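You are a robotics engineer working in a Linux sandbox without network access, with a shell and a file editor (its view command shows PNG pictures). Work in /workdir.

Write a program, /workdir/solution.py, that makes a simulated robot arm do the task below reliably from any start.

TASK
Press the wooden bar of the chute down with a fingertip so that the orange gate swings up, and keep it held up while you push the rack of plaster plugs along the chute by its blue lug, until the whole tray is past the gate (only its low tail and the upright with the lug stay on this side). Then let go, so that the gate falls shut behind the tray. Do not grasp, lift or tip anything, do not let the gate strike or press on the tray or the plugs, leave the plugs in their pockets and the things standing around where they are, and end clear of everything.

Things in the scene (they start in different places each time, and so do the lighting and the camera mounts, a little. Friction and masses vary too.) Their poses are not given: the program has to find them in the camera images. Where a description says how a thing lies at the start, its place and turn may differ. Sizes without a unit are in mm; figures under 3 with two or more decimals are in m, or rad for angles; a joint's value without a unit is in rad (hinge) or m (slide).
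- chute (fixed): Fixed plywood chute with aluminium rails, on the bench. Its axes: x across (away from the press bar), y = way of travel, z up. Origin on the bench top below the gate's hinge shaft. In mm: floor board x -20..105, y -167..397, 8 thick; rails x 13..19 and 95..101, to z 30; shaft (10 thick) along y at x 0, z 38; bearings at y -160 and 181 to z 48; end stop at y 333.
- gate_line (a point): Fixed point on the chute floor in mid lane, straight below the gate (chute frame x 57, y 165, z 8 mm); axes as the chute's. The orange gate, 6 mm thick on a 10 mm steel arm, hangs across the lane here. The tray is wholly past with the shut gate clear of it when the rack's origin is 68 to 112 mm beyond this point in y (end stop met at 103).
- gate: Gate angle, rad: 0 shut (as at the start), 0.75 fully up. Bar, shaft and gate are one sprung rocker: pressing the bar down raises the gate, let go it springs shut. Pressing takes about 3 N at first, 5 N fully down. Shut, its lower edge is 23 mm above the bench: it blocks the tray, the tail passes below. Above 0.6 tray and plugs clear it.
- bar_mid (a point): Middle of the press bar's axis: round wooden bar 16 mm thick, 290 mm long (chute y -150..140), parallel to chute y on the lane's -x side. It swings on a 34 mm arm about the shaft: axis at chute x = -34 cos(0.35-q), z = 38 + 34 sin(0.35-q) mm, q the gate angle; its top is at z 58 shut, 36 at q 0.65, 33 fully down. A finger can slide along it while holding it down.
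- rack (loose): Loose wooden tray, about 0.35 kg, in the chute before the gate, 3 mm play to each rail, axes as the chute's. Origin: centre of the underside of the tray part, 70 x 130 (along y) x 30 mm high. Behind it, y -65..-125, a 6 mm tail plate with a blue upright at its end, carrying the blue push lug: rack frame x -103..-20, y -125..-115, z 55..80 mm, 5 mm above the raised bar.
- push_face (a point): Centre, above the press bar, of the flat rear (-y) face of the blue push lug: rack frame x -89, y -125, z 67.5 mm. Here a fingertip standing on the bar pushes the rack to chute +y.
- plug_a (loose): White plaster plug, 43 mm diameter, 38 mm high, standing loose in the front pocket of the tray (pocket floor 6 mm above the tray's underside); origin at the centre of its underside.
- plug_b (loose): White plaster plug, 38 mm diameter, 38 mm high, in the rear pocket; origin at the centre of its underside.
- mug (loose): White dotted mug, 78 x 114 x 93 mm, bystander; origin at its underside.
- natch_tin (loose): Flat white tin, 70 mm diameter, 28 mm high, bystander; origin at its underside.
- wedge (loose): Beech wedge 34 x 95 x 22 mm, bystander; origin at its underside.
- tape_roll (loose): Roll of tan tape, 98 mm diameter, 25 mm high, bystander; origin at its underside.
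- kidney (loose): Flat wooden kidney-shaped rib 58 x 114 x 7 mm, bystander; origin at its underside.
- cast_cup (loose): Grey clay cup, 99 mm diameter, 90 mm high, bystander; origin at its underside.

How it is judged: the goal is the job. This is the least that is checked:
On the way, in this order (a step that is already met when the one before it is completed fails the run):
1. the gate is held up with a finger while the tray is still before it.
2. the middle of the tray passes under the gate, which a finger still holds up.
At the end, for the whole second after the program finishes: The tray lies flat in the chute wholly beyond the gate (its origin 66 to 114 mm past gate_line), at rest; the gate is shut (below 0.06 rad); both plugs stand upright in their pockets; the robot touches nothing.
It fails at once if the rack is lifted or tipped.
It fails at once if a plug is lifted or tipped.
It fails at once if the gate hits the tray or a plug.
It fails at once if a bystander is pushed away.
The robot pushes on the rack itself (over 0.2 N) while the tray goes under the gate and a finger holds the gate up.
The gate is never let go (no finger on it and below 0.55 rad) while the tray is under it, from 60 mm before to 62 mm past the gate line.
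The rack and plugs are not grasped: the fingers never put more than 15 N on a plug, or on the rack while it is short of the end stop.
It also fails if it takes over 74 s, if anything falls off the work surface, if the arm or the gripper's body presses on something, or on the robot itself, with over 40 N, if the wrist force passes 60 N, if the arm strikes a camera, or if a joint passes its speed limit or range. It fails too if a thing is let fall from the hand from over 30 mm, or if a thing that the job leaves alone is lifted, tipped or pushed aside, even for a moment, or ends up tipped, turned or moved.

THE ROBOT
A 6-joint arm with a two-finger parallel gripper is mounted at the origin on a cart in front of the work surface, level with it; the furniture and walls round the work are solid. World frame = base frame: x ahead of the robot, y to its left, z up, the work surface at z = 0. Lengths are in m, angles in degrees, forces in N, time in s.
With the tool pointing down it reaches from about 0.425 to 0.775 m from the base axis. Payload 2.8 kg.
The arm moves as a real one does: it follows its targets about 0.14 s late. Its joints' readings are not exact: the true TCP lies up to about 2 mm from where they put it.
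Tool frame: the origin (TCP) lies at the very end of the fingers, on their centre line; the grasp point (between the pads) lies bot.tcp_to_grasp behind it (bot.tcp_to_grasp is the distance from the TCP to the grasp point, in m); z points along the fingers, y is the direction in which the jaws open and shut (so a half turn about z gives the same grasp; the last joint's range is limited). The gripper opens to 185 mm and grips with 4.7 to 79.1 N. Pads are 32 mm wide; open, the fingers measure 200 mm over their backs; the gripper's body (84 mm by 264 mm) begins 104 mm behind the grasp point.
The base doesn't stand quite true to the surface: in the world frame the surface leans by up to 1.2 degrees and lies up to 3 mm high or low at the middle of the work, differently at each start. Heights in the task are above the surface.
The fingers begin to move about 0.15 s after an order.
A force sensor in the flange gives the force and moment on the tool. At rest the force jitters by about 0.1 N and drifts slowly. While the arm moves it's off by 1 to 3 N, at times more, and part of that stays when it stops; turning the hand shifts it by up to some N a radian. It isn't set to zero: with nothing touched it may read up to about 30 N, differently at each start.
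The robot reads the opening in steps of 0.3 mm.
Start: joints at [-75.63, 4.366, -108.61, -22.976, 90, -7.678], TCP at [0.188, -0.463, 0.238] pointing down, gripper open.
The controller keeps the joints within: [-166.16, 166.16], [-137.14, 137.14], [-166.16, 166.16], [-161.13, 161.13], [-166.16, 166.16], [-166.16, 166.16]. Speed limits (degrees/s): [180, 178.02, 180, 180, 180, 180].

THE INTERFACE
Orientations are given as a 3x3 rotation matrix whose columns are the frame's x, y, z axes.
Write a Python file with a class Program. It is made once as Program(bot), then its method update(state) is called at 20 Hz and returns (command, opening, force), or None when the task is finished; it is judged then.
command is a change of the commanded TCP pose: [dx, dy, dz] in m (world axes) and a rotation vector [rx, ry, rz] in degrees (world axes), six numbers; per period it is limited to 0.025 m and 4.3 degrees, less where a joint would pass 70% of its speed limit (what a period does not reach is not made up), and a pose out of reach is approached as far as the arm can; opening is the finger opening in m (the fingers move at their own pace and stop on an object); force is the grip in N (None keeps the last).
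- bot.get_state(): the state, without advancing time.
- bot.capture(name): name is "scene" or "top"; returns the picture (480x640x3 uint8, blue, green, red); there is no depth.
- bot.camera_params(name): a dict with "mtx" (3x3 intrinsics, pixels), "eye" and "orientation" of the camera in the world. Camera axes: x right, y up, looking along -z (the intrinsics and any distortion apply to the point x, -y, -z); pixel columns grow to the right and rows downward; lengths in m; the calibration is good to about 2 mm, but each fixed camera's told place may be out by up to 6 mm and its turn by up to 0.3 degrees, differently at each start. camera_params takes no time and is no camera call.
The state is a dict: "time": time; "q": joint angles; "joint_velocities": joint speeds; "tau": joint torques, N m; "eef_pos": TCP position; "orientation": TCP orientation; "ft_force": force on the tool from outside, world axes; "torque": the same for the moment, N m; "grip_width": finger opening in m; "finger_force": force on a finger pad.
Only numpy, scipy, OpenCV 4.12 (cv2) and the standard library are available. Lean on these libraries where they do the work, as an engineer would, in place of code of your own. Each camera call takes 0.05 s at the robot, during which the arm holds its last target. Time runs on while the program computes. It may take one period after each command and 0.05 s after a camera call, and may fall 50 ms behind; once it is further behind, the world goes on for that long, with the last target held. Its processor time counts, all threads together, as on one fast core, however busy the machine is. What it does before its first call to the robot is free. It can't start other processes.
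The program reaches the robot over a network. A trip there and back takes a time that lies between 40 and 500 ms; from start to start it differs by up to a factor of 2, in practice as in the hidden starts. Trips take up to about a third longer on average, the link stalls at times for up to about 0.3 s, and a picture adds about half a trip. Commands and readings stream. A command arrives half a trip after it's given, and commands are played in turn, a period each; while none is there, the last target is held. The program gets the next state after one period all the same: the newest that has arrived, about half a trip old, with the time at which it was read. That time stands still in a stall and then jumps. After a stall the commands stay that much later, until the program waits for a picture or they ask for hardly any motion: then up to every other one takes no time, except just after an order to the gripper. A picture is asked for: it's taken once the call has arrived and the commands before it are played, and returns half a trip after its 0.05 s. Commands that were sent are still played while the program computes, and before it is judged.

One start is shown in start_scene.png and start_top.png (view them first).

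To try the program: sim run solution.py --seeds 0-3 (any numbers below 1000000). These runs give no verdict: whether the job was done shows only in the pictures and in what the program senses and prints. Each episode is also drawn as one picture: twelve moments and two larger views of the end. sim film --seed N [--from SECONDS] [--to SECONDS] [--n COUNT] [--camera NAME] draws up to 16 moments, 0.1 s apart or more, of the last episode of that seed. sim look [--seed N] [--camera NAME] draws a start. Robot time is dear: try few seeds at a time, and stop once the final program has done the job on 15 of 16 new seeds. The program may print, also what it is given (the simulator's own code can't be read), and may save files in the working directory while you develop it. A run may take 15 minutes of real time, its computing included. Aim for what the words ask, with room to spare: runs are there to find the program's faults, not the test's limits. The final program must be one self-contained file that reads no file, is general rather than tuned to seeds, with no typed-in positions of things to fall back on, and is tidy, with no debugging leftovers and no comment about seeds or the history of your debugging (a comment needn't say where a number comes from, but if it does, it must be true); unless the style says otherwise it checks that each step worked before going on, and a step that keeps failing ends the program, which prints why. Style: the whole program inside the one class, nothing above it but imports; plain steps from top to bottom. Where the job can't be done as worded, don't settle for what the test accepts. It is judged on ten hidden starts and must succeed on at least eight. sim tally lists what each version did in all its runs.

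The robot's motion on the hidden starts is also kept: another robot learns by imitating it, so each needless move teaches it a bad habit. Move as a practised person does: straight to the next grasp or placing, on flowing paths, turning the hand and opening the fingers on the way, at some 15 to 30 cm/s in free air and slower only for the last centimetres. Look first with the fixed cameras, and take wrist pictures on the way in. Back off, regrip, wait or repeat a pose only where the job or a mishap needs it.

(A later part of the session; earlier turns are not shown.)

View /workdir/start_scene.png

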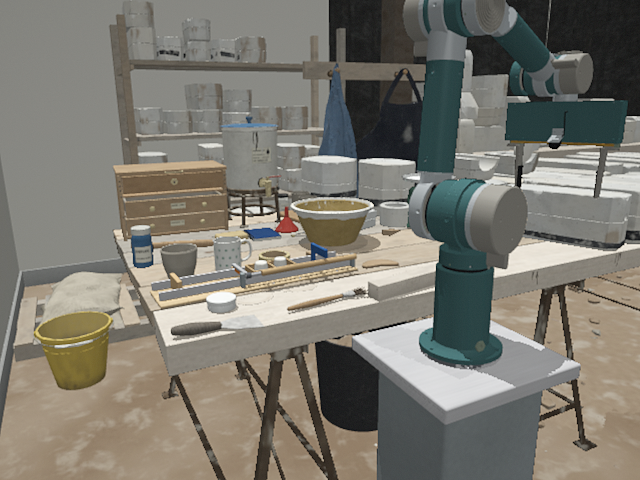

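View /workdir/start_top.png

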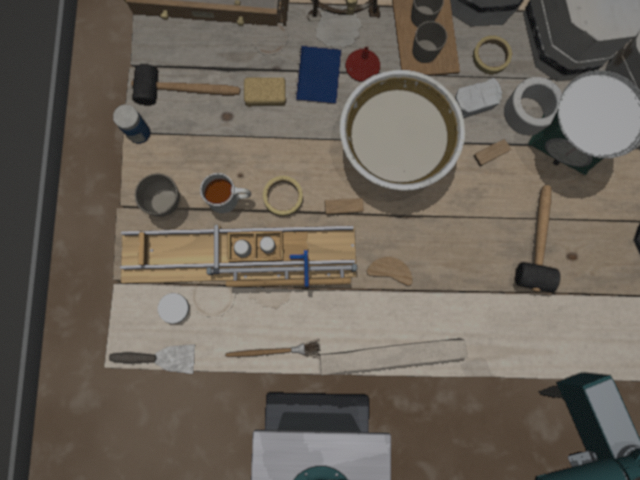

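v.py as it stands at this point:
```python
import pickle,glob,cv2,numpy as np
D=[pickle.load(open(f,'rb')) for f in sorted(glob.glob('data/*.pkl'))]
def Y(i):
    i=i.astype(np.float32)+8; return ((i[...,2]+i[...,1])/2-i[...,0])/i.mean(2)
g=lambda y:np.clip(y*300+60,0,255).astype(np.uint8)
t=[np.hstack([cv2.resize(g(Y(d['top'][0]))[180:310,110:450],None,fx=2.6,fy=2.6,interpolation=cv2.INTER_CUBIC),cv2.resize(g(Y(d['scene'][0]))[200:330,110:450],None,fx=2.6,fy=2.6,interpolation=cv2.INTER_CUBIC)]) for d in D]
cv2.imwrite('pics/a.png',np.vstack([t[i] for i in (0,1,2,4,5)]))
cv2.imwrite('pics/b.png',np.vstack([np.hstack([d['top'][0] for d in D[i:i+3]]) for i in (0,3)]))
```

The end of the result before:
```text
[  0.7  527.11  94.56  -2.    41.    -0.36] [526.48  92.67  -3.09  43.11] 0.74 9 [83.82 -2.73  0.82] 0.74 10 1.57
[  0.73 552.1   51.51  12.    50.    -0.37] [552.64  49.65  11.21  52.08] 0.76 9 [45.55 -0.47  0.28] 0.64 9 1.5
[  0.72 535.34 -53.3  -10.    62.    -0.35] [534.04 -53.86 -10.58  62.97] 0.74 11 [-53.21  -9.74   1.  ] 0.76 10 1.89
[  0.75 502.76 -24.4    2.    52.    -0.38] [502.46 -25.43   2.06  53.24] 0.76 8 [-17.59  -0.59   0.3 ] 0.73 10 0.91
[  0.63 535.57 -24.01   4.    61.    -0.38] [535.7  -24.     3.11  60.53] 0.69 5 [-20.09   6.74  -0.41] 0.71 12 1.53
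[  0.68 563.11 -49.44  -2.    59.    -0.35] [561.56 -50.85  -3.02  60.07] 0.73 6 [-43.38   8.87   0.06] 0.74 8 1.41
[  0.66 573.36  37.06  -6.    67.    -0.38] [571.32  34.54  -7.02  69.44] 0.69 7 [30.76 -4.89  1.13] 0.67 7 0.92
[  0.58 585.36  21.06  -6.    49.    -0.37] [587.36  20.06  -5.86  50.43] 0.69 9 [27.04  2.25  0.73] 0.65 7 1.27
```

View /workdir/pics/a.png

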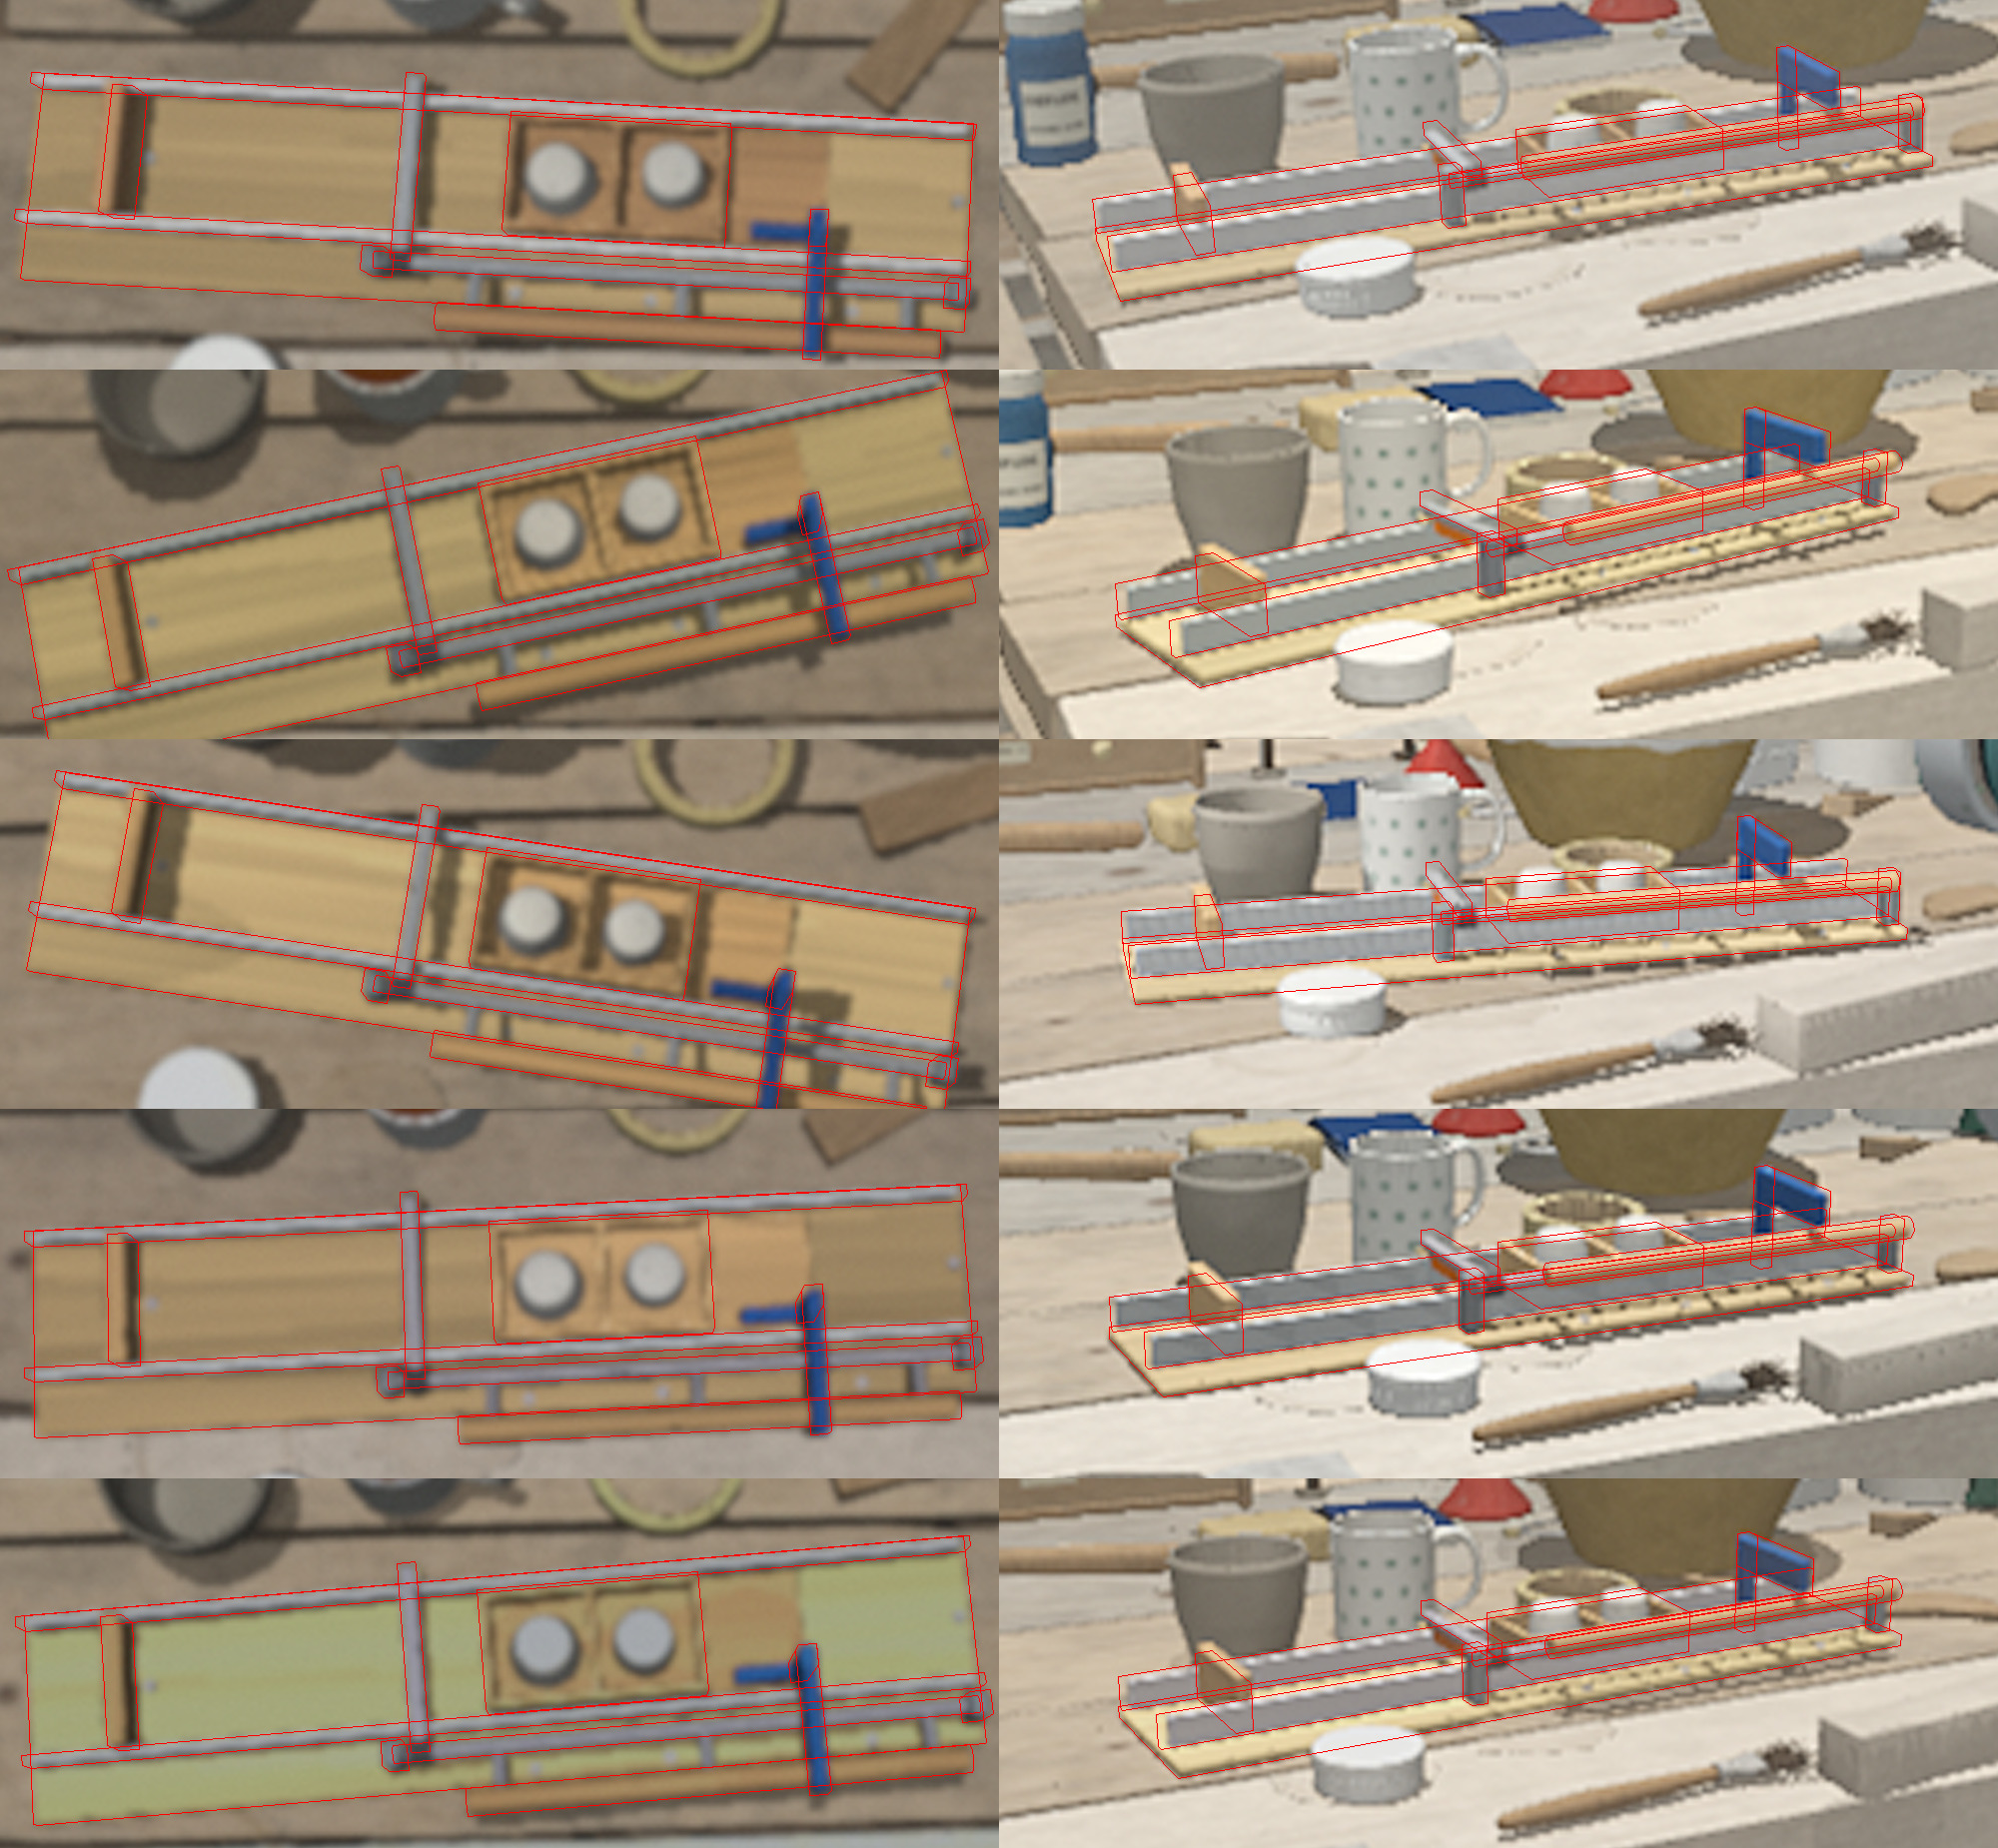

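```bash
cd /workdir; mkdir -p log; sed '/^if __name__/,$d' vis.py > visbase.txt
cat visbase.txt > exp1.py; cat >> exp1.py <<'E'
import pickle,os
class Program(V):
    def __init__(s,bot):
        s.bot=bot; s.log=[]; s.pics={}; s.g=s.run(); s.tag=''
    def update(s,st):
        s.st=st
        c=next(s.g,None)
        if c is None:
            pickle.dump((s.log,s.pics,s.info),open('log/e1_%d.pkl'%round(s.info[1][0]),'wb')); return None
        s.log.append((s.tag,s.p.copy(),st))
        return c,0.0,20.
    def snap(s,k):
        s.pics[k]={n:(s.bot.capture(n),s.bot.camera_params(n)) for n in ('top','scene')}; s.pics[k]['st']=s.bot.get_state()
    def to(s,p,R=None):
        R=s.R if R is None else R
        c=np.r_[p-s.p,(R*s.R.inv()).as_rotvec(degrees=True)]; s.p=p.copy(); s.R=R; return c
    def move(s,p,R,T):
        p0,R0=s.p,s.R; w=(R*R0.inv()).as_rotvec(); n=int(T*20)
        for i in range(1,n+1):
            u=i/n; u=u*u*(3-2*u); yield s.to(p0+(p-p0)*u,Rotation.from_rotvec(w*u)*R0)
    def wait(s,n):
        for i in range(n): yield np.zeros(6)
    def run(s):
        s.p=s.st['eef_pos'].copy(); s.R=Rotation.from_matrix(s.st['orientation'])
        s.snap('start'); s.info=s.all(s.pics['start']); _,a,_,_,b,_,_=s.info; print(a,b)
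        C=Rotation.from_euler('ZX',[a[2],0],degrees=True); O=np.array([a[0],a[1],0])/1000
        W=lambda x,y,z:O+C.apply([x,y,z])/1000
        R=C*Rotation.from_matrix(np.diag([1,-1,-1.]))
        y=a[3]-125-35
        s.tag='go'
        yield from s.move(W(-36,y,200),R*Rotation.from_euler('z',40,degrees=True),3)
        yield from s.wait(10); s.snap('high')
        yield from s.move(W(-36,y,100),R,1.5)
        yield from s.wait(10); s.snap('hover')
        s.tag='down'
        yield from s.move(W(-36,y,70),R,.8)
        yield from s.wait(10); f0=s.st['ft_force']
        s.tag='press'
        while s.st['ft_force'][2]-f0[2]<14 and s.p[2]>.02: yield s.to(s.p-[0,0,.0004 if s.p[2]>.042 else .00015])
        s.tag='hold'
        yield from s.wait(10); s.snap('pressed')
        s.tag='up'
        for i in range(30): yield s.to(s.p+[0,0,.0002])
        yield from s.move(s.p+[0,0,.06],R,1)
        yield from s.wait(10)
E
sim run exp1.py --seeds 3-3 --film; ls log pics
```

```text
seed 3: ran (25.3 s, 0.22 s of it while the program computed)
  peaks (forces smoothed over 0.04 s; joint_speed as a share of its limit): {'wrist_N': 43.36, 'joint_speed': 0.22}
  printed:
    [502.4643384  -25.43260456   2.06129091  53.2384517 ] [-17.59277313  -0.58588677   0.29691544]
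seed 3 drawn, picture: /workdir/pics/film_9_3.png
1 run
log:
e1_502.pkl

pics:
a.png
b.png
film_9_3.png
look_1.png
```

```bash
cd /workdir; cat > v.py <<'E'
import pickle,glob,cv2,numpy as np
np.set_printoptions(precision=2,suppress=True,linewidth=200)
log,pics,info=pickle.load(open('log/e1_502.pkl','rb'))
for i,(t,p,s) in enumerate(log):
    if (t=='go' and i%5==0) or (t!='go' and i%2==0): print(t,round(s['time'],2),p*1000,s['eef_pos']*1000,s['ft_force'],s['torque'],round(s['grip_width']*1000,1))
r=[np.hstack([cv2.resize(pics[k]['top'][0][180:380,220:490],None,fx=3.5,fy=3.5,interpolation=cv2.INTER_CUBIC),cv2.resize(pics[k]['scene'][0][100:300,220:490],None,fx=3.5,fy=3.5,interpolation=cv2.INTER_CUBIC)]) for k in ('high','hover','pressed')]
cv2.imwrite('pics/a.png',np.vstack(r))
E
python3 v.py
```

View /workdir/pics/a.png

View /workdir/pics/film_9_3.png

```text
go 0.0 [ 187.83 -462.68  237.67] [ 187.6  -462.95  237.71] [2.18 0.26 0.73] [-0.01 -0.03  0.02] 184.7
go 1.36 [ 195.51 -453.72  236.65] [ 187.59 -462.95  237.71] [2.34 0.08 0.58] [-0.   -0.02  0.01] 184.7
go 1.62 [ 212.62 -433.78  234.37] [ 187.89 -462.82  237.72] [ 1.47 -0.34  0.35] [-0.02  0.    0.02] 178.2
go 1.83 [ 237.19 -405.15  231.09] [ 195.27 -454.15  236.86] [ 1.46 -1.27  0.21] [-0.03 -0.01  0.02] 139.5
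go 2.11 [ 267.26 -370.11  227.08] [ 213.96 -432.93  235.03] [ 0.57 -0.44  0.82] [-0.02  0.    0.01] 87.9
go 2.35 [ 300.86 -330.94  222.6 ] [ 237.26 -405.68  231.9 ] [ 3.15  1.55 -0.08] [ 0.1  -0.12  0.01] 42.4
go 2.57 [ 336.03 -289.95  217.91] [ 258.34 -381.48  229.19] [ 0.54 -0.62  0.07] [-0.03  0.01  0.02] 3.8
go 2.87 [ 370.81 -249.41  213.27] [ 297.62 -335.57  223.98] [ 2.06 -0.61 -0.36] [-0.   -0.02  0.01] 0.5
go 3.1 [ 403.23 -211.63  208.95] [ 330.23 -297.44  219.7 ] [ 0.04 -0.53  0.  ] [-0.   -0.02  0.01] 0.5
go 3.33 [ 431.33 -178.87  205.2 ] [ 361.9 -260.9  218. ] [ 1.51 -0.33  0.5 ] [ 0.02 -0.    0.01] 0.5
go 3.61 [ 453.15 -153.44  202.29] [ 396.59 -215.2   209.46] [ 0.7   0.53 -0.49] [ 0.03 -0.01  0.02] 0.5
go 3.86 [ 466.73 -137.62  200.48] [ 425.14 -181.75  205.66] [ 1.03  0.84 -0.58] [ 0.03 -0.04  0.01] 0.5
go 4.11 [ 470.33 -133.42  200.  ] [ 448.65 -155.79  203.04] [1.87 0.06 0.39] [ 0.03 -0.04  0.  ] 0.5
go 4.34 [ 470.33 -133.42  200.  ] [ 464.09 -140.32  201.34] [ 1.   -0.41 -0.06] [ 0.03 -0.03  0.  ] 0.5
go 4.59 [ 470.33 -133.42  199.67] [ 470.09 -134.    200.71] [ 1.44 -0.06  0.44] [ 0.03 -0.04  0.01] 0.5
go 5.85 [ 470.33 -133.42  189.6 ] [ 470.46 -133.76  200.66] [ 1.32  0.88 -0.37] [ 0.03 -0.03  0.02] 0.5
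go 6.11 [ 470.33 -133.42  169.53] [ 471.88 -134.39  201.03] [0.93 0.67 0.62] [0.03 0.01 0.02] 0.5
go 6.34 [ 470.33 -133.42  145.01] [ 472.14 -134.5   192.68] [ 0.9   0.41 -0.18] [ 0.03 -0.    0.01] 0.5
go 6.58 [ 470.33 -133.42  121.6 ] [ 472.1  -134.48  174.93] [1.17 0.75 0.87] [ 0.01 -0.02  0.02] 0.5
go 6.83 [ 470.33 -133.42  104.86] [ 472.01 -134.44  149.84] [-0.19  0.7   0.13] [ 0.01 -0.   -0.  ] 0.5
go 7.1 [ 470.33 -133.42  100.  ] [ 471.81 -134.36  124.48] [ 0.91  0.35 -0.23] [ 0.02  0.   -0.01] 0.5
go 7.32 [ 470.33 -133.42  100.  ] [ 471.58 -134.26  108.87] [-0.13  0.27  0.  ] [ 0.03 -0.    0.01] 0.5
down 7.59 [ 470.33 -133.42   99.66] [ 470.88 -133.95  101.22] [ 0.5  -0.34  0.31] [ 0.03 -0.02 -0.01] 0.5
down 8.68 [ 470.33 -133.42   97.23] [ 470.6  -133.52  100.91] [0.31 0.32 0.34] [ 0.01 -0.03 -0.01] 0.5
down 8.8 [ 470.33 -133.42   93.04] [ 470.52 -133.79  100.91] [0.17 0.48 0.37] [ 0.02 -0.01  0.01] 0.5
down 8.92 [ 470.33 -133.42   87.8 ] [ 470.43 -133.88  100.72] [0.06 0.4  0.19] [ 0.03 -0.02 -0.  ] 0.5
down 8.99 [ 470.33 -133.42   82.2 ] [ 470.38 -133.9   100.59] [0.48 0.58 0.33] [ 0.02 -0.02  0.01] 0.5
down 9.08 [ 470.33 -133.42   76.96] [ 470.66 -134.02  100.23] [0.38 0.99 0.42] [ 0.01 -0.01 -0.01] 0.5
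down 9.2 [ 470.33 -133.42   72.77] [ 470.73 -134.06   97.4 ] [-0.04  0.09  0.53] [ 0.02 -0.02 -0.01] 0.5
down 9.3 [ 470.33 -133.42   70.34] [ 470.52 -133.97   93.11] [-0.15  0.5   1.08] [ 0.03 -0.   -0.01] 0.5
down 9.39 [ 470.33 -133.42   70.  ] [ 470.44 -133.93   88.35] [-0.13 -0.35  0.  ] [0.01 0.   0.01] 0.5
down 9.48 [ 470.33 -133.42   70.  ] [ 470.3  -133.87   83.17] [ 0.23 -0.45  1.1 ] [ 0.02 -0.02  0.  ] 0.5
down 9.6 [ 470.33 -133.42   70.  ] [ 470.15 -133.8    77.05] [-0.08  0.08  0.66] [ 0.02 -0.02  0.01] 0.5
down 9.71 [ 470.33 -133.42   70.  ] [ 470.   -133.73   73.2 ] [-0.16 -0.17  0.62] [ 0.01 -0.01  0.01] 0.5
down 9.79 [ 470.33 -133.42   70.  ] [ 470.23 -133.84   71.67] [0.16 0.45 0.21] [ 0.01 -0.03  0.01] 0.5
press 9.89 [ 470.33 -133.42   69.6 ] [ 470.29 -133.87   70.83] [0.14 0.1  0.38] [ 0.02 -0.01 -0.  ] 0.5
press 9.97 [ 470.33 -133.42   68.8 ] [ 470.45 -133.93   70.89] [ 0.25 -0.11  0.36] [ 0.02 -0.01  0.  ] 0.5
press 10.05 [ 470.33 -133.42   68.  ] [ 470.55 -133.98   70.97] [0.05 0.44 0.47] [ 0.03 -0.01  0.01] 0.5
press 10.21 [ 470.33 -133.42   67.2 ] [ 470.56 -133.98   70.98] [0.14 0.48 0.6 ] [ 0.01  0.   -0.01] 0.5
press 10.3 [ 470.33 -133.42   66.4 ] [ 470.61 -134.     70.98] [-0.13  0.31  0.65] [ 0.03 -0.    0.01] 0.5
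press 10.42 [ 470.33 -133.42   65.6 ] [ 470.61 -134.     70.35] [-0.69  0.4   0.09] [ 0.03 -0.    0.  ] 0.5
press 10.51 [ 470.33 -133.42   64.8 ] [ 470.38 -133.9    69.43] [-0.33  0.35  0.79] [ 0.03 -0.01  0.  ] 0.5
press 10.62 [ 470.33 -133.42   64.  ] [ 470.32 -133.87   68.54] [-0.28  0.09  0.07] [ 0.02 -0.01  0.01] 0.5
press 10.71 [ 470.33 -133.42   63.2 ] [ 470.4  -133.91   68.11] [0.34 0.09 0.34] [ 0.02 -0.01 -0.  ] 0.5
press 10.78 [ 470.33 -133.42   62.4 ] [ 470.46 -133.94   67.72] [0.13 0.23 0.05] [ 0.01 -0.02  0.  ] 0.5
press 10.88 [ 470.33 -133.42   61.6 ] [ 470.44 -133.93   66.86] [0.17 0.16 0.55] [ 0.01 -0.01 -0.  ] 0.5
press 10.98 [ 470.33 -133.42   60.8 ] [ 470.42 -133.92   66.03] [0.37 0.34 0.38] [ 0.03 -0.01 -0.  ] 0.5
press 11.08 [ 470.33 -133.42   60.  ] [ 470.42 -133.92   65.23] [ 0.68  0.5  -0.03] [ 0.02 -0.01 -0.  ] 0.5
press 11.18 [ 470.33 -133.42   59.2 ] [ 470.43 -133.92   64.44] [0.59 0.7  0.5 ] [ 0.02 -0.01 -0.  ] 0.5
press 11.28 [ 470.33 -133.42   58.4 ] [ 470.43 -133.92   63.64] [ 0.1   0.01 -0.34] [ 0.01 -0.01 -0.  ] 0.5
press 11.41 [ 470.33 -133.42   57.6 ] [ 470.42 -133.92   62.65] [0.14 0.4  0.16] [0.02 0.01 0.01] 0.5
press 11.48 [ 470.33 -133.42   56.8 ] [ 470.43 -133.93   62.1 ] [-0.63  0.24 -0.32] [0.02 0.   0.  ] 0.5
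press 11.57 [ 470.33 -133.42   56.  ] [ 470.44 -133.93   61.39] [-0.36  0.54  0.2 ] [ 0.02 -0.    0.  ] 0.5
press 11.68 [ 470.33 -133.42   55.2 ] [ 470.44 -133.93   60.59] [-0.17 -0.01  0.2 ] [ 0.02 -0.    0.01] 0.5
press 11.8 [ 470.33 -133.42   54.4 ] [ 470.43 -133.92   59.58] [-0.16  0.24  0.04] [ 0.02 -0.01  0.  ] 0.5
press 11.89 [ 470.33 -133.42   53.6 ] [ 470.43 -133.92   58.85] [ 0.43  0.42 -0.14] [ 0.02 -0.02 -0.01] 0.5
press 12.01 [ 470.33 -133.42   52.8 ] [ 470.43 -133.93   57.91] [0.29 0.29 0.03] [ 0.02 -0.01  0.01] 0.5
press 12.07 [ 470.33 -133.42   52.  ] [ 470.43 -133.93   57.38] [ 0.31 -0.2   0.  ] [0.01 0.   0.  ] 0.5
press 12.18 [ 470.33 -133.42   51.2 ] [ 470.43 -133.93   56.51] [0.16 0.2  0.44] [ 0.02 -0.01  0.01] 0.5
press 12.28 [ 470.33 -133.42   50.4 ] [ 470.43 -133.93   55.72] [0.46 0.14 0.46] [ 0.01 -0.01  0.  ] 0.5
press 12.4 [ 470.33 -133.42   49.6 ] [ 470.43 -133.92   54.78] [ 0.25 -0.11  0.96] [ 0.02 -0.02  0.  ] 0.5
press 12.51 [ 470.33 -133.42   48.8 ] [ 470.43 -133.93   53.91] [-0.44  0.58  0.1 ] [ 0.02 -0.    0.01] 0.5
press 12.57 [ 470.33 -133.42   48.  ] [ 470.43 -133.93   53.45] [0.41 0.61 0.32] [ 0.03 -0.01  0.01] 0.5
press 12.68 [ 470.33 -133.42   47.2 ] [ 470.48 -133.95   52.64] [-2.21  0.96  4.09] [0.24 0.66 0.01] 0.5
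press 12.79 [ 470.33 -133.42   46.4 ] [ 470.14 -133.9    51.62] [-5.8  -0.65  6.28] [-0.23  1.38  0.01] 0.5
press 12.91 [ 470.33 -133.42   45.6 ] [ 470.15 -133.88   50.69] [-5.08  0.3   5.27] [-0.06  1.34  0.01] 0.5
press 12.99 [ 470.33 -133.42   44.8 ] [ 470.14 -133.87   50.01] [-5.05  0.23  4.85] [-0.04  1.3   0.02] 0.5
press 13.1 [ 470.33 -133.42   44.  ] [ 470.14 -133.87   49.14] [-5.06  0.24  5.06] [-0.02  1.27  0.01] 0.5
press 13.21 [ 470.33 -133.42   43.2 ] [ 470.18 -133.88   48.28] [-4.85  0.68  5.26] [0.04 1.22 0.01] 0.5
press 13.3 [ 470.33 -133.42   42.4 ] [ 470.25 -133.9    47.54] [-4.84  0.45  4.77] [0.08 1.2  0.02] 0.5
press 13.35 [ 470.33 -133.42   41.6 ] [ 470.28 -133.91   47.14] [-4.54  0.33  4.86] [0.08 1.2  0.01] 0.5
press 13.49 [ 470.33 -133.42   41.3 ] [ 470.36 -133.95   46.02] [-4.05  0.63  4.8 ] [0.08 1.15 0.01] 0.5
press 13.62 [ 470.33 -133.42   41.  ] [ 470.39 -133.96   45.04] [-4.16  0.31  4.24] [0.05 1.13 0.01] 0.5
press 13.7 [ 470.33 -133.42   40.7 ] [ 470.41 -133.97   44.38] [-3.98  0.47  4.83] [0.04 1.13 0.02] 0.5
press 13.8 [ 470.33 -133.42   40.4 ] [ 470.42 -133.98   43.58] [-4.89  0.19  5.16] [0.01 1.13 0.03] 0.5
press 13.9 [ 470.33 -133.42   40.1 ] [ 470.41 -133.98   42.79] [-4.57  0.2   4.4 ] [-0.01  1.1   0.02] 0.5
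press 14.0 [ 470.33 -133.42   39.8 ] [ 470.39 -133.97   42.22] [-4.32  0.26  4.77] [-0.04  1.05  0.02] 0.5
press 14.11 [ 470.33 -133.42   39.5 ] [ 470.41 -133.97   41.9 ] [-4.17  0.79  4.26] [0.03 1.04 0.01] 0.5
press 14.21 [ 470.33 -133.42   39.2 ] [ 470.42 -133.97   41.63] [-4.2   0.56  4.65] [0.04 1.07 0.02] 0.5
press 14.31 [ 470.33 -133.42   38.9 ] [ 470.43 -133.98   41.34] [-3.96  0.64  4.05] [0.04 1.05 0.01] 0.5
press 14.41 [ 470.33 -133.42   38.6 ] [ 470.42 -133.98   41.03] [-3.75  0.1   4.16] [0.03 1.05 0.01] 0.5
press 14.49 [ 470.33 -133.42   38.3 ] [ 470.42 -133.98   40.77] [-3.89  0.55  4.29] [0.03 1.05 0.01] 0.5
press 14.57 [ 470.33 -133.42   38.  ] [ 470.42 -133.98   40.52] [-4.59  0.43  4.33] [0.02 1.07 0.02] 0.5
press 14.71 [ 470.33 -133.42   37.7 ] [ 470.35 -133.97   40.07] [-5.18  0.13  3.89] [-0.09  1.15  0.01] 0.5
press 14.79 [ 470.33 -133.42   37.4 ] [ 470.43 -133.97   39.87] [-4.75  0.75  3.91] [0.07 1.06 0.02] 0.5
press 14.9 [ 470.33 -133.42   37.1 ] [ 470.39 -133.97   39.52] [-5.08  0.06  4.02] [0.   1.13 0.01] 0.5
press 14.93 [ 470.33 -133.42   36.8 ] [ 470.38 -133.97   39.41] [-4.89  0.08  4.37] [-0.02  1.16  0.02] 0.5
press 14.93 [ 470.33 -133.42   36.5 ] [ 470.38 -133.97   39.41] [-4.89  0.08  4.37] [-0.02  1.16  0.02] 0.5
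press 15.2 [ 470.33 -133.42   36.2 ] [ 470.47 -133.95   38.67] [-4.2  -0.49  4.46] [-0.07  1.08  0.01] 0.5
press 15.29 [ 470.33 -133.42   35.9 ] [ 470.44 -133.94   38.41] [-4.12 -0.56  4.74] [-0.13  1.07  0.02] 0.5
press 15.42 [ 470.33 -133.42   35.6 ] [ 470.43 -133.94   38.3 ] [-4.22 -0.4   4.53] [-0.14  1.1   0.02] 0.5
press 15.51 [ 470.33 -133.42   35.3 ] [ 470.41 -133.94   38.11] [-4.27 -0.55  4.21] [-0.15  1.16  0.01] 0.5
press 15.62 [ 470.33 -133.42   35.  ] [ 470.47 -133.94   37.82] [-3.89  0.23  4.76] [0.   1.04 0.  ] 0.5
press 15.71 [ 470.33 -133.42   34.7 ] [ 470.43 -133.94   37.51] [-3.39 -0.28  4.37] [-0.04  1.06  0.01] 0.5
press 15.81 [ 470.33 -133.42   34.4 ] [ 470.4  -133.93   37.19] [-3.56 -0.5   4.81] [-0.11  1.1   0.01] 0.5
press 15.91 [ 470.33 -133.42   34.1 ] [ 470.38 -133.93   36.87] [-3.72 -0.53  4.57] [-0.13  1.15  0.02] 0.5
press 16.01 [ 470.33 -133.42   33.8 ] [ 470.45 -133.93   36.62] [-3.21  0.07  4.66] [0.04 1.02 0.01] 0.5
press 16.11 [ 470.33 -133.42   33.5 ] [ 470.43 -133.92   36.31] [-4.   -0.24  4.15] [0.   1.06 0.01] 0.5
press 16.21 [ 470.33 -133.42   33.2 ] [ 470.41 -133.92   35.99] [-3.95 -0.42  4.55] [-0.03  1.08  0.  ] 0.5
press 16.3 [ 470.33 -133.42   32.9 ] [ 470.4  -133.92   35.71] [-4.04 -0.35  5.01] [-0.04  1.12  0.01] 0.5
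press 16.41 [ 470.33 -133.42   32.6 ] [ 470.38 -133.92   35.38] [-4.73 -0.58  4.83] [-0.04  1.16  0.  ] 0.5
press 16.5 [ 470.33 -133.42   32.3 ] [ 470.38 -133.92   35.1 ] [-4.73 -0.35  4.71] [-0.06  1.17  0.02] 0.5
press 16.6 [ 470.33 -133.42   32.  ] [ 470.47 -133.92   34.85] [-4.55  0.86  4.  ] [0.13 1.05 0.01] 0.5
press 16.69 [ 470.33 -133.42   31.7 ] [ 470.46 -133.92   34.58] [-4.46  0.25  4.06] [0.09 1.02 0.01] 0.5
press 16.79 [ 470.33 -133.42   31.4 ] [ 470.45 -133.92   34.27] [-4.58  0.39  4.22] [0.1  1.03 0.02] 0.5
press 16.91 [ 470.33 -133.42   31.1 ] [ 470.45 -133.92   33.92] [-4.26  0.81  4.33] [0.09 1.03 0.02] 0.5
press 17.01 [ 470.33 -133.42   30.8 ] [ 470.45 -133.92   33.62] [-4.35  0.74  4.77] [0.1  1.01 0.01] 0.5
press 17.1 [ 470.33 -133.42   30.5 ] [ 470.45 -133.92   33.34] [-3.91  0.72  4.47] [0.11 1.01 0.02] 0.5
press 17.17 [ 470.33 -133.42   30.2 ] [ 470.45 -133.92   33.15] [-3.58  0.91  4.37] [0.11 0.97 0.01] 0.5
press 17.28 [ 470.33 -133.42   29.9 ] [ 470.46 -133.92   32.8 ] [-3.47  0.7   4.23] [0.13 0.97 0.02] 0.5
press 17.41 [ 470.33 -133.42   29.6 ] [ 470.46 -133.92   32.43] [-3.86  1.24  4.92] [0.16 0.96 0.03] 0.5
press 17.48 [ 470.33 -133.42   29.3 ] [ 470.47 -133.92   32.21] [-3.71  0.99  4.74] [0.18 0.93 0.02] 0.5
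press 17.61 [ 470.33 -133.42   29.  ] [ 470.49 -133.9    31.85] [-3.47  0.6   4.61] [0.07 0.95 0.02] 0.5
press 17.71 [ 470.33 -133.42   28.7 ] [ 470.51 -133.9    31.56] [-3.23  0.96  4.63] [0.1  0.89 0.  ] 0.5
press 17.78 [ 470.33 -133.42   28.4 ] [ 470.52 -133.91   31.34] [-3.07  0.99  4.47] [0.12 0.87 0.01] 0.5
press 17.9 [ 470.33 -133.42   28.1 ] [ 470.54 -133.91   31.  ] [-2.9   0.82  4.61] [0.15 0.79 0.02] 0.5
press 18.0 [ 470.33 -133.42   27.8 ] [ 470.56 -133.91   30.72] [-2.39  1.22  4.7 ] [0.19 0.73 0.02] 0.5
press 18.11 [ 470.33 -133.42   27.5 ] [ 470.58 -133.91   30.41] [-2.66  0.65  4.74] [0.22 0.66 0.02] 0.5
press 18.21 [ 470.33 -133.42   27.2 ] [ 470.6  -133.91   30.12] [-1.58  0.93  5.05] [0.26 0.57 0.02] 0.5
press 18.29 [ 470.33 -133.42   26.9 ] [ 470.63 -133.91   29.89] [-1.18  1.31  5.15] [0.29 0.52 0.01] 0.5
press 18.41 [ 470.33 -133.42   26.6 ] [ 470.66 -133.9    29.56] [-1.1   0.18  5.13] [0.2  0.46 0.02] 0.5
press 18.51 [ 470.33 -133.42   26.3 ] [ 470.69 -133.9    29.28] [-0.52  0.3   5.  ] [0.23 0.34 0.  ] 0.5
press 18.56 [ 470.33 -133.42   26.  ] [ 470.7  -133.9    29.14] [-0.48  0.79  4.77] [0.27 0.3  0.01] 0.5
press 18.71 [ 470.33 -133.42   25.7 ] [ 470.75 -133.9    28.72] [-0.11  1.58  4.79] [0.34 0.13 0.01] 0.5
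press 18.81 [ 470.33 -133.42   25.4 ] [ 470.78 -133.9    28.44] [0.61 1.84 4.96] [ 0.4  -0.    0.02] 0.5
press 18.91 [ 470.33 -133.42   25.1 ] [ 470.81 -133.91   28.17] [1.28 1.96 5.45] [ 0.43 -0.13  0.01] 0.5
press 19.0 [ 470.33 -133.42   24.8 ] [ 470.85 -133.91   27.91] [1.54 2.01 5.35] [ 0.49 -0.26  0.03] 0.5
press 19.06 [ 470.33 -133.42   24.5 ] [ 470.89 -133.9    27.77] [0.85 1.6  6.67] [ 0.45 -0.12  0.02] 0.5
press 19.21 [ 470.33 -133.42   24.2 ] [ 470.98 -133.93   27.57] [-2.98  3.76 12.7 ] [0.91 0.82 0.04] 0.5
hold 19.31 [ 470.33 -133.42   24.2 ] [ 471.03 -133.94   27.45] [-5.44  4.64 16.58] [1.2  1.36 0.05] 0.5
hold 19.41 [ 470.33 -133.42   24.2 ] [ 471.07 -133.95   27.33] [-8.01  5.72 20.77] [1.48 1.94 0.05] 0.5
hold 19.5 [ 470.33 -133.42   24.2 ] [ 471.12 -133.97   27.22] [-10.25   6.4   24.17] [1.75 2.48 0.06] 0.5
hold 19.61 [ 470.33 -133.42   24.2 ] [ 471.16 -133.98   27.09] [-12.94   7.91  28.47] [2.07 3.1  0.06] 0.5
hold 19.68 [ 470.33 -133.42   24.2 ] [ 471.2  -133.98   27.01] [-14.44   8.61  31.68] [2.18 3.59 0.05] 0.5
up 20.73 [ 470.33 -133.42   24.6 ] [ 471.28 -134.     26.8 ] [-18.89  10.6   38.35] [2.64 4.62 0.08] 0.5
up 20.86 [ 470.33 -133.42   25.  ] [ 471.28 -134.     26.81] [-18.67  10.31  38.15] [2.64 4.6  0.07] 0.5
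up 20.94 [ 470.33 -133.42   25.4 ] [ 471.28 -134.     26.81] [-18.81  10.82  38.15] [2.64 4.61 0.09] 0.5
up 21.0 [ 470.33 -133.42   25.8 ] [ 471.28 -134.     26.8 ] [-18.63  10.8   38.44] [2.63 4.6  0.08] 0.5
up 21.16 [ 470.33 -133.42   26.2 ] [ 471.28 -134.     26.81] [-18.7   10.62  38.22] [2.64 4.61 0.07] 0.5
up 21.27 [ 470.33 -133.42   26.6 ] [ 471.28 -134.     26.8 ] [-18.75  10.84  37.76] [2.64 4.61 0.07] 0.5
up 21.36 [ 470.33 -133.42   27.  ] [ 471.28 -134.     26.8 ] [-18.65  10.79  38.37] [2.62 4.61 0.08] 0.5
up 21.42 [ 470.33 -133.42   27.4 ] [ 471.28 -134.     26.81] [-18.63  10.66  38.29] [2.63 4.61 0.08] 0.5
up 21.56 [ 470.33 -133.42   27.8 ] [ 471.28 -134.     26.82] [-18.57  10.79  37.82] [2.63 4.58 0.07] 0.5
up 21.66 [ 470.33 -133.42   28.2 ] [ 471.18 -133.97   26.99] [-13.18   7.7   31.53] [1.96 3.17 0.06] 0.5
up 21.76 [ 470.33 -133.42   28.6 ] [ 471.08 -133.94   27.17] [-7.47  5.5  25.53] [1.33 1.87 0.04] 0.5
up 21.87 [ 470.33 -133.42   29.  ] [ 470.97 -133.9    27.37] [-2.    2.86 19.15] [0.69 0.51 0.03] 0.5
up 21.97 [ 470.33 -133.42   29.4 ] [ 470.86 -133.87   27.54] [ 2.9   0.98 13.7 ] [ 0.13 -0.68  0.02] 0.5
up 22.02 [ 470.33 -133.42   29.8 ] [ 470.79 -133.85   27.64] [ 5.35 -0.26 10.24] [-0.18 -1.34  0.01] 0.5
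up 22.17 [ 470.33 -133.42   30.2 ] [ 470.44 -133.72   27.77] [ 6.5  -2.34  6.22] [-0.53 -1.58 -0.04] 0.5
up 22.26 [ 470.33 -133.42   31.88] [ 470.13 -133.59   27.83] [ 5.81 -1.95  6.16] [-0.57 -1.41 -0.02] 0.5
up 22.32 [ 470.33 -133.42   36.44] [ 470.01 -133.56   27.96] [ 5.81 -2.08  6.04] [-0.6  -1.36 -0.01] 0.5
up 22.44 [ 470.33 -133.42   43.16] [ 469.81 -133.48   28.31] [ 5.18 -2.2   5.6 ] [-0.67 -1.26 -0.03] 0.5
up 22.51 [ 470.33 -133.42   51.32] [ 469.71 -133.44   28.51] [ 4.76 -2.38  5.67] [-0.68 -1.23 -0.01] 0.5
up 22.63 [ 470.33 -133.42   60.2 ] [ 469.48 -133.34   28.88] [ 5.1  -2.61  5.47] [-0.67 -1.21 -0.03] 0.5
up 22.74 [ 470.33 -133.42   69.08] [ 468.64 -132.96   29.69] [ 5.41 -1.79  4.56] [-0.55 -1.09 -0.02] 0.5
up 22.86 [ 470.33 -133.42   77.24] [ 467.77 -132.59   33.7 ] [ 3.03 -1.71  1.37] [-0.45 -0.55 -0.01] 0.5
up 22.94 [ 470.33 -133.42   83.96] [ 468.11 -132.67   39.56] [2.12 0.9  2.22] [ 0.14 -0.38  0.01] 0.5
up 23.03 [ 470.33 -133.42   88.52] [ 468.63 -132.92   47.43] [ 1.66 -0.05  0.87] [ 0.02 -0.18 -0.01] 0.5
up 23.11 [ 470.33 -133.42   90.2 ] [ 468.65 -132.94   53.91] [-0.65  0.47 -0.39] [ 0.01 -0.    0.  ] 0.5
up 23.26 [ 470.33 -133.42   90.2 ] [ 468.67 -132.95   67.09] [0.53 0.33 0.07] [ 0.01 -0.02  0.  ] 0.5
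up 23.33 [ 470.33 -133.42   90.2 ] [ 468.81 -133.01   73.41] [ 0.96 -0.78  0.11] [-0.   -0.01 -0.01] 0.5
up 23.44 [ 470.33 -133.42   90.2 ] [ 469.05 -133.11   81.36] [ 0.75  0.68 -0.23] [ 0.02 -0.    0.01] 0.5
up 23.57 [ 470.33 -133.42   90.2 ] [ 469.92 -133.5    88.14] [ 0.63  0.35 -0.02] [ 0.02 -0.01  0.  ] 0.5
up 23.62 [ 470.33 -133.42   90.2 ] [ 470.2  -133.62   89.62] [1.04 0.41 0.19] [ 0.01 -0.02  0.  ] 0.5
```

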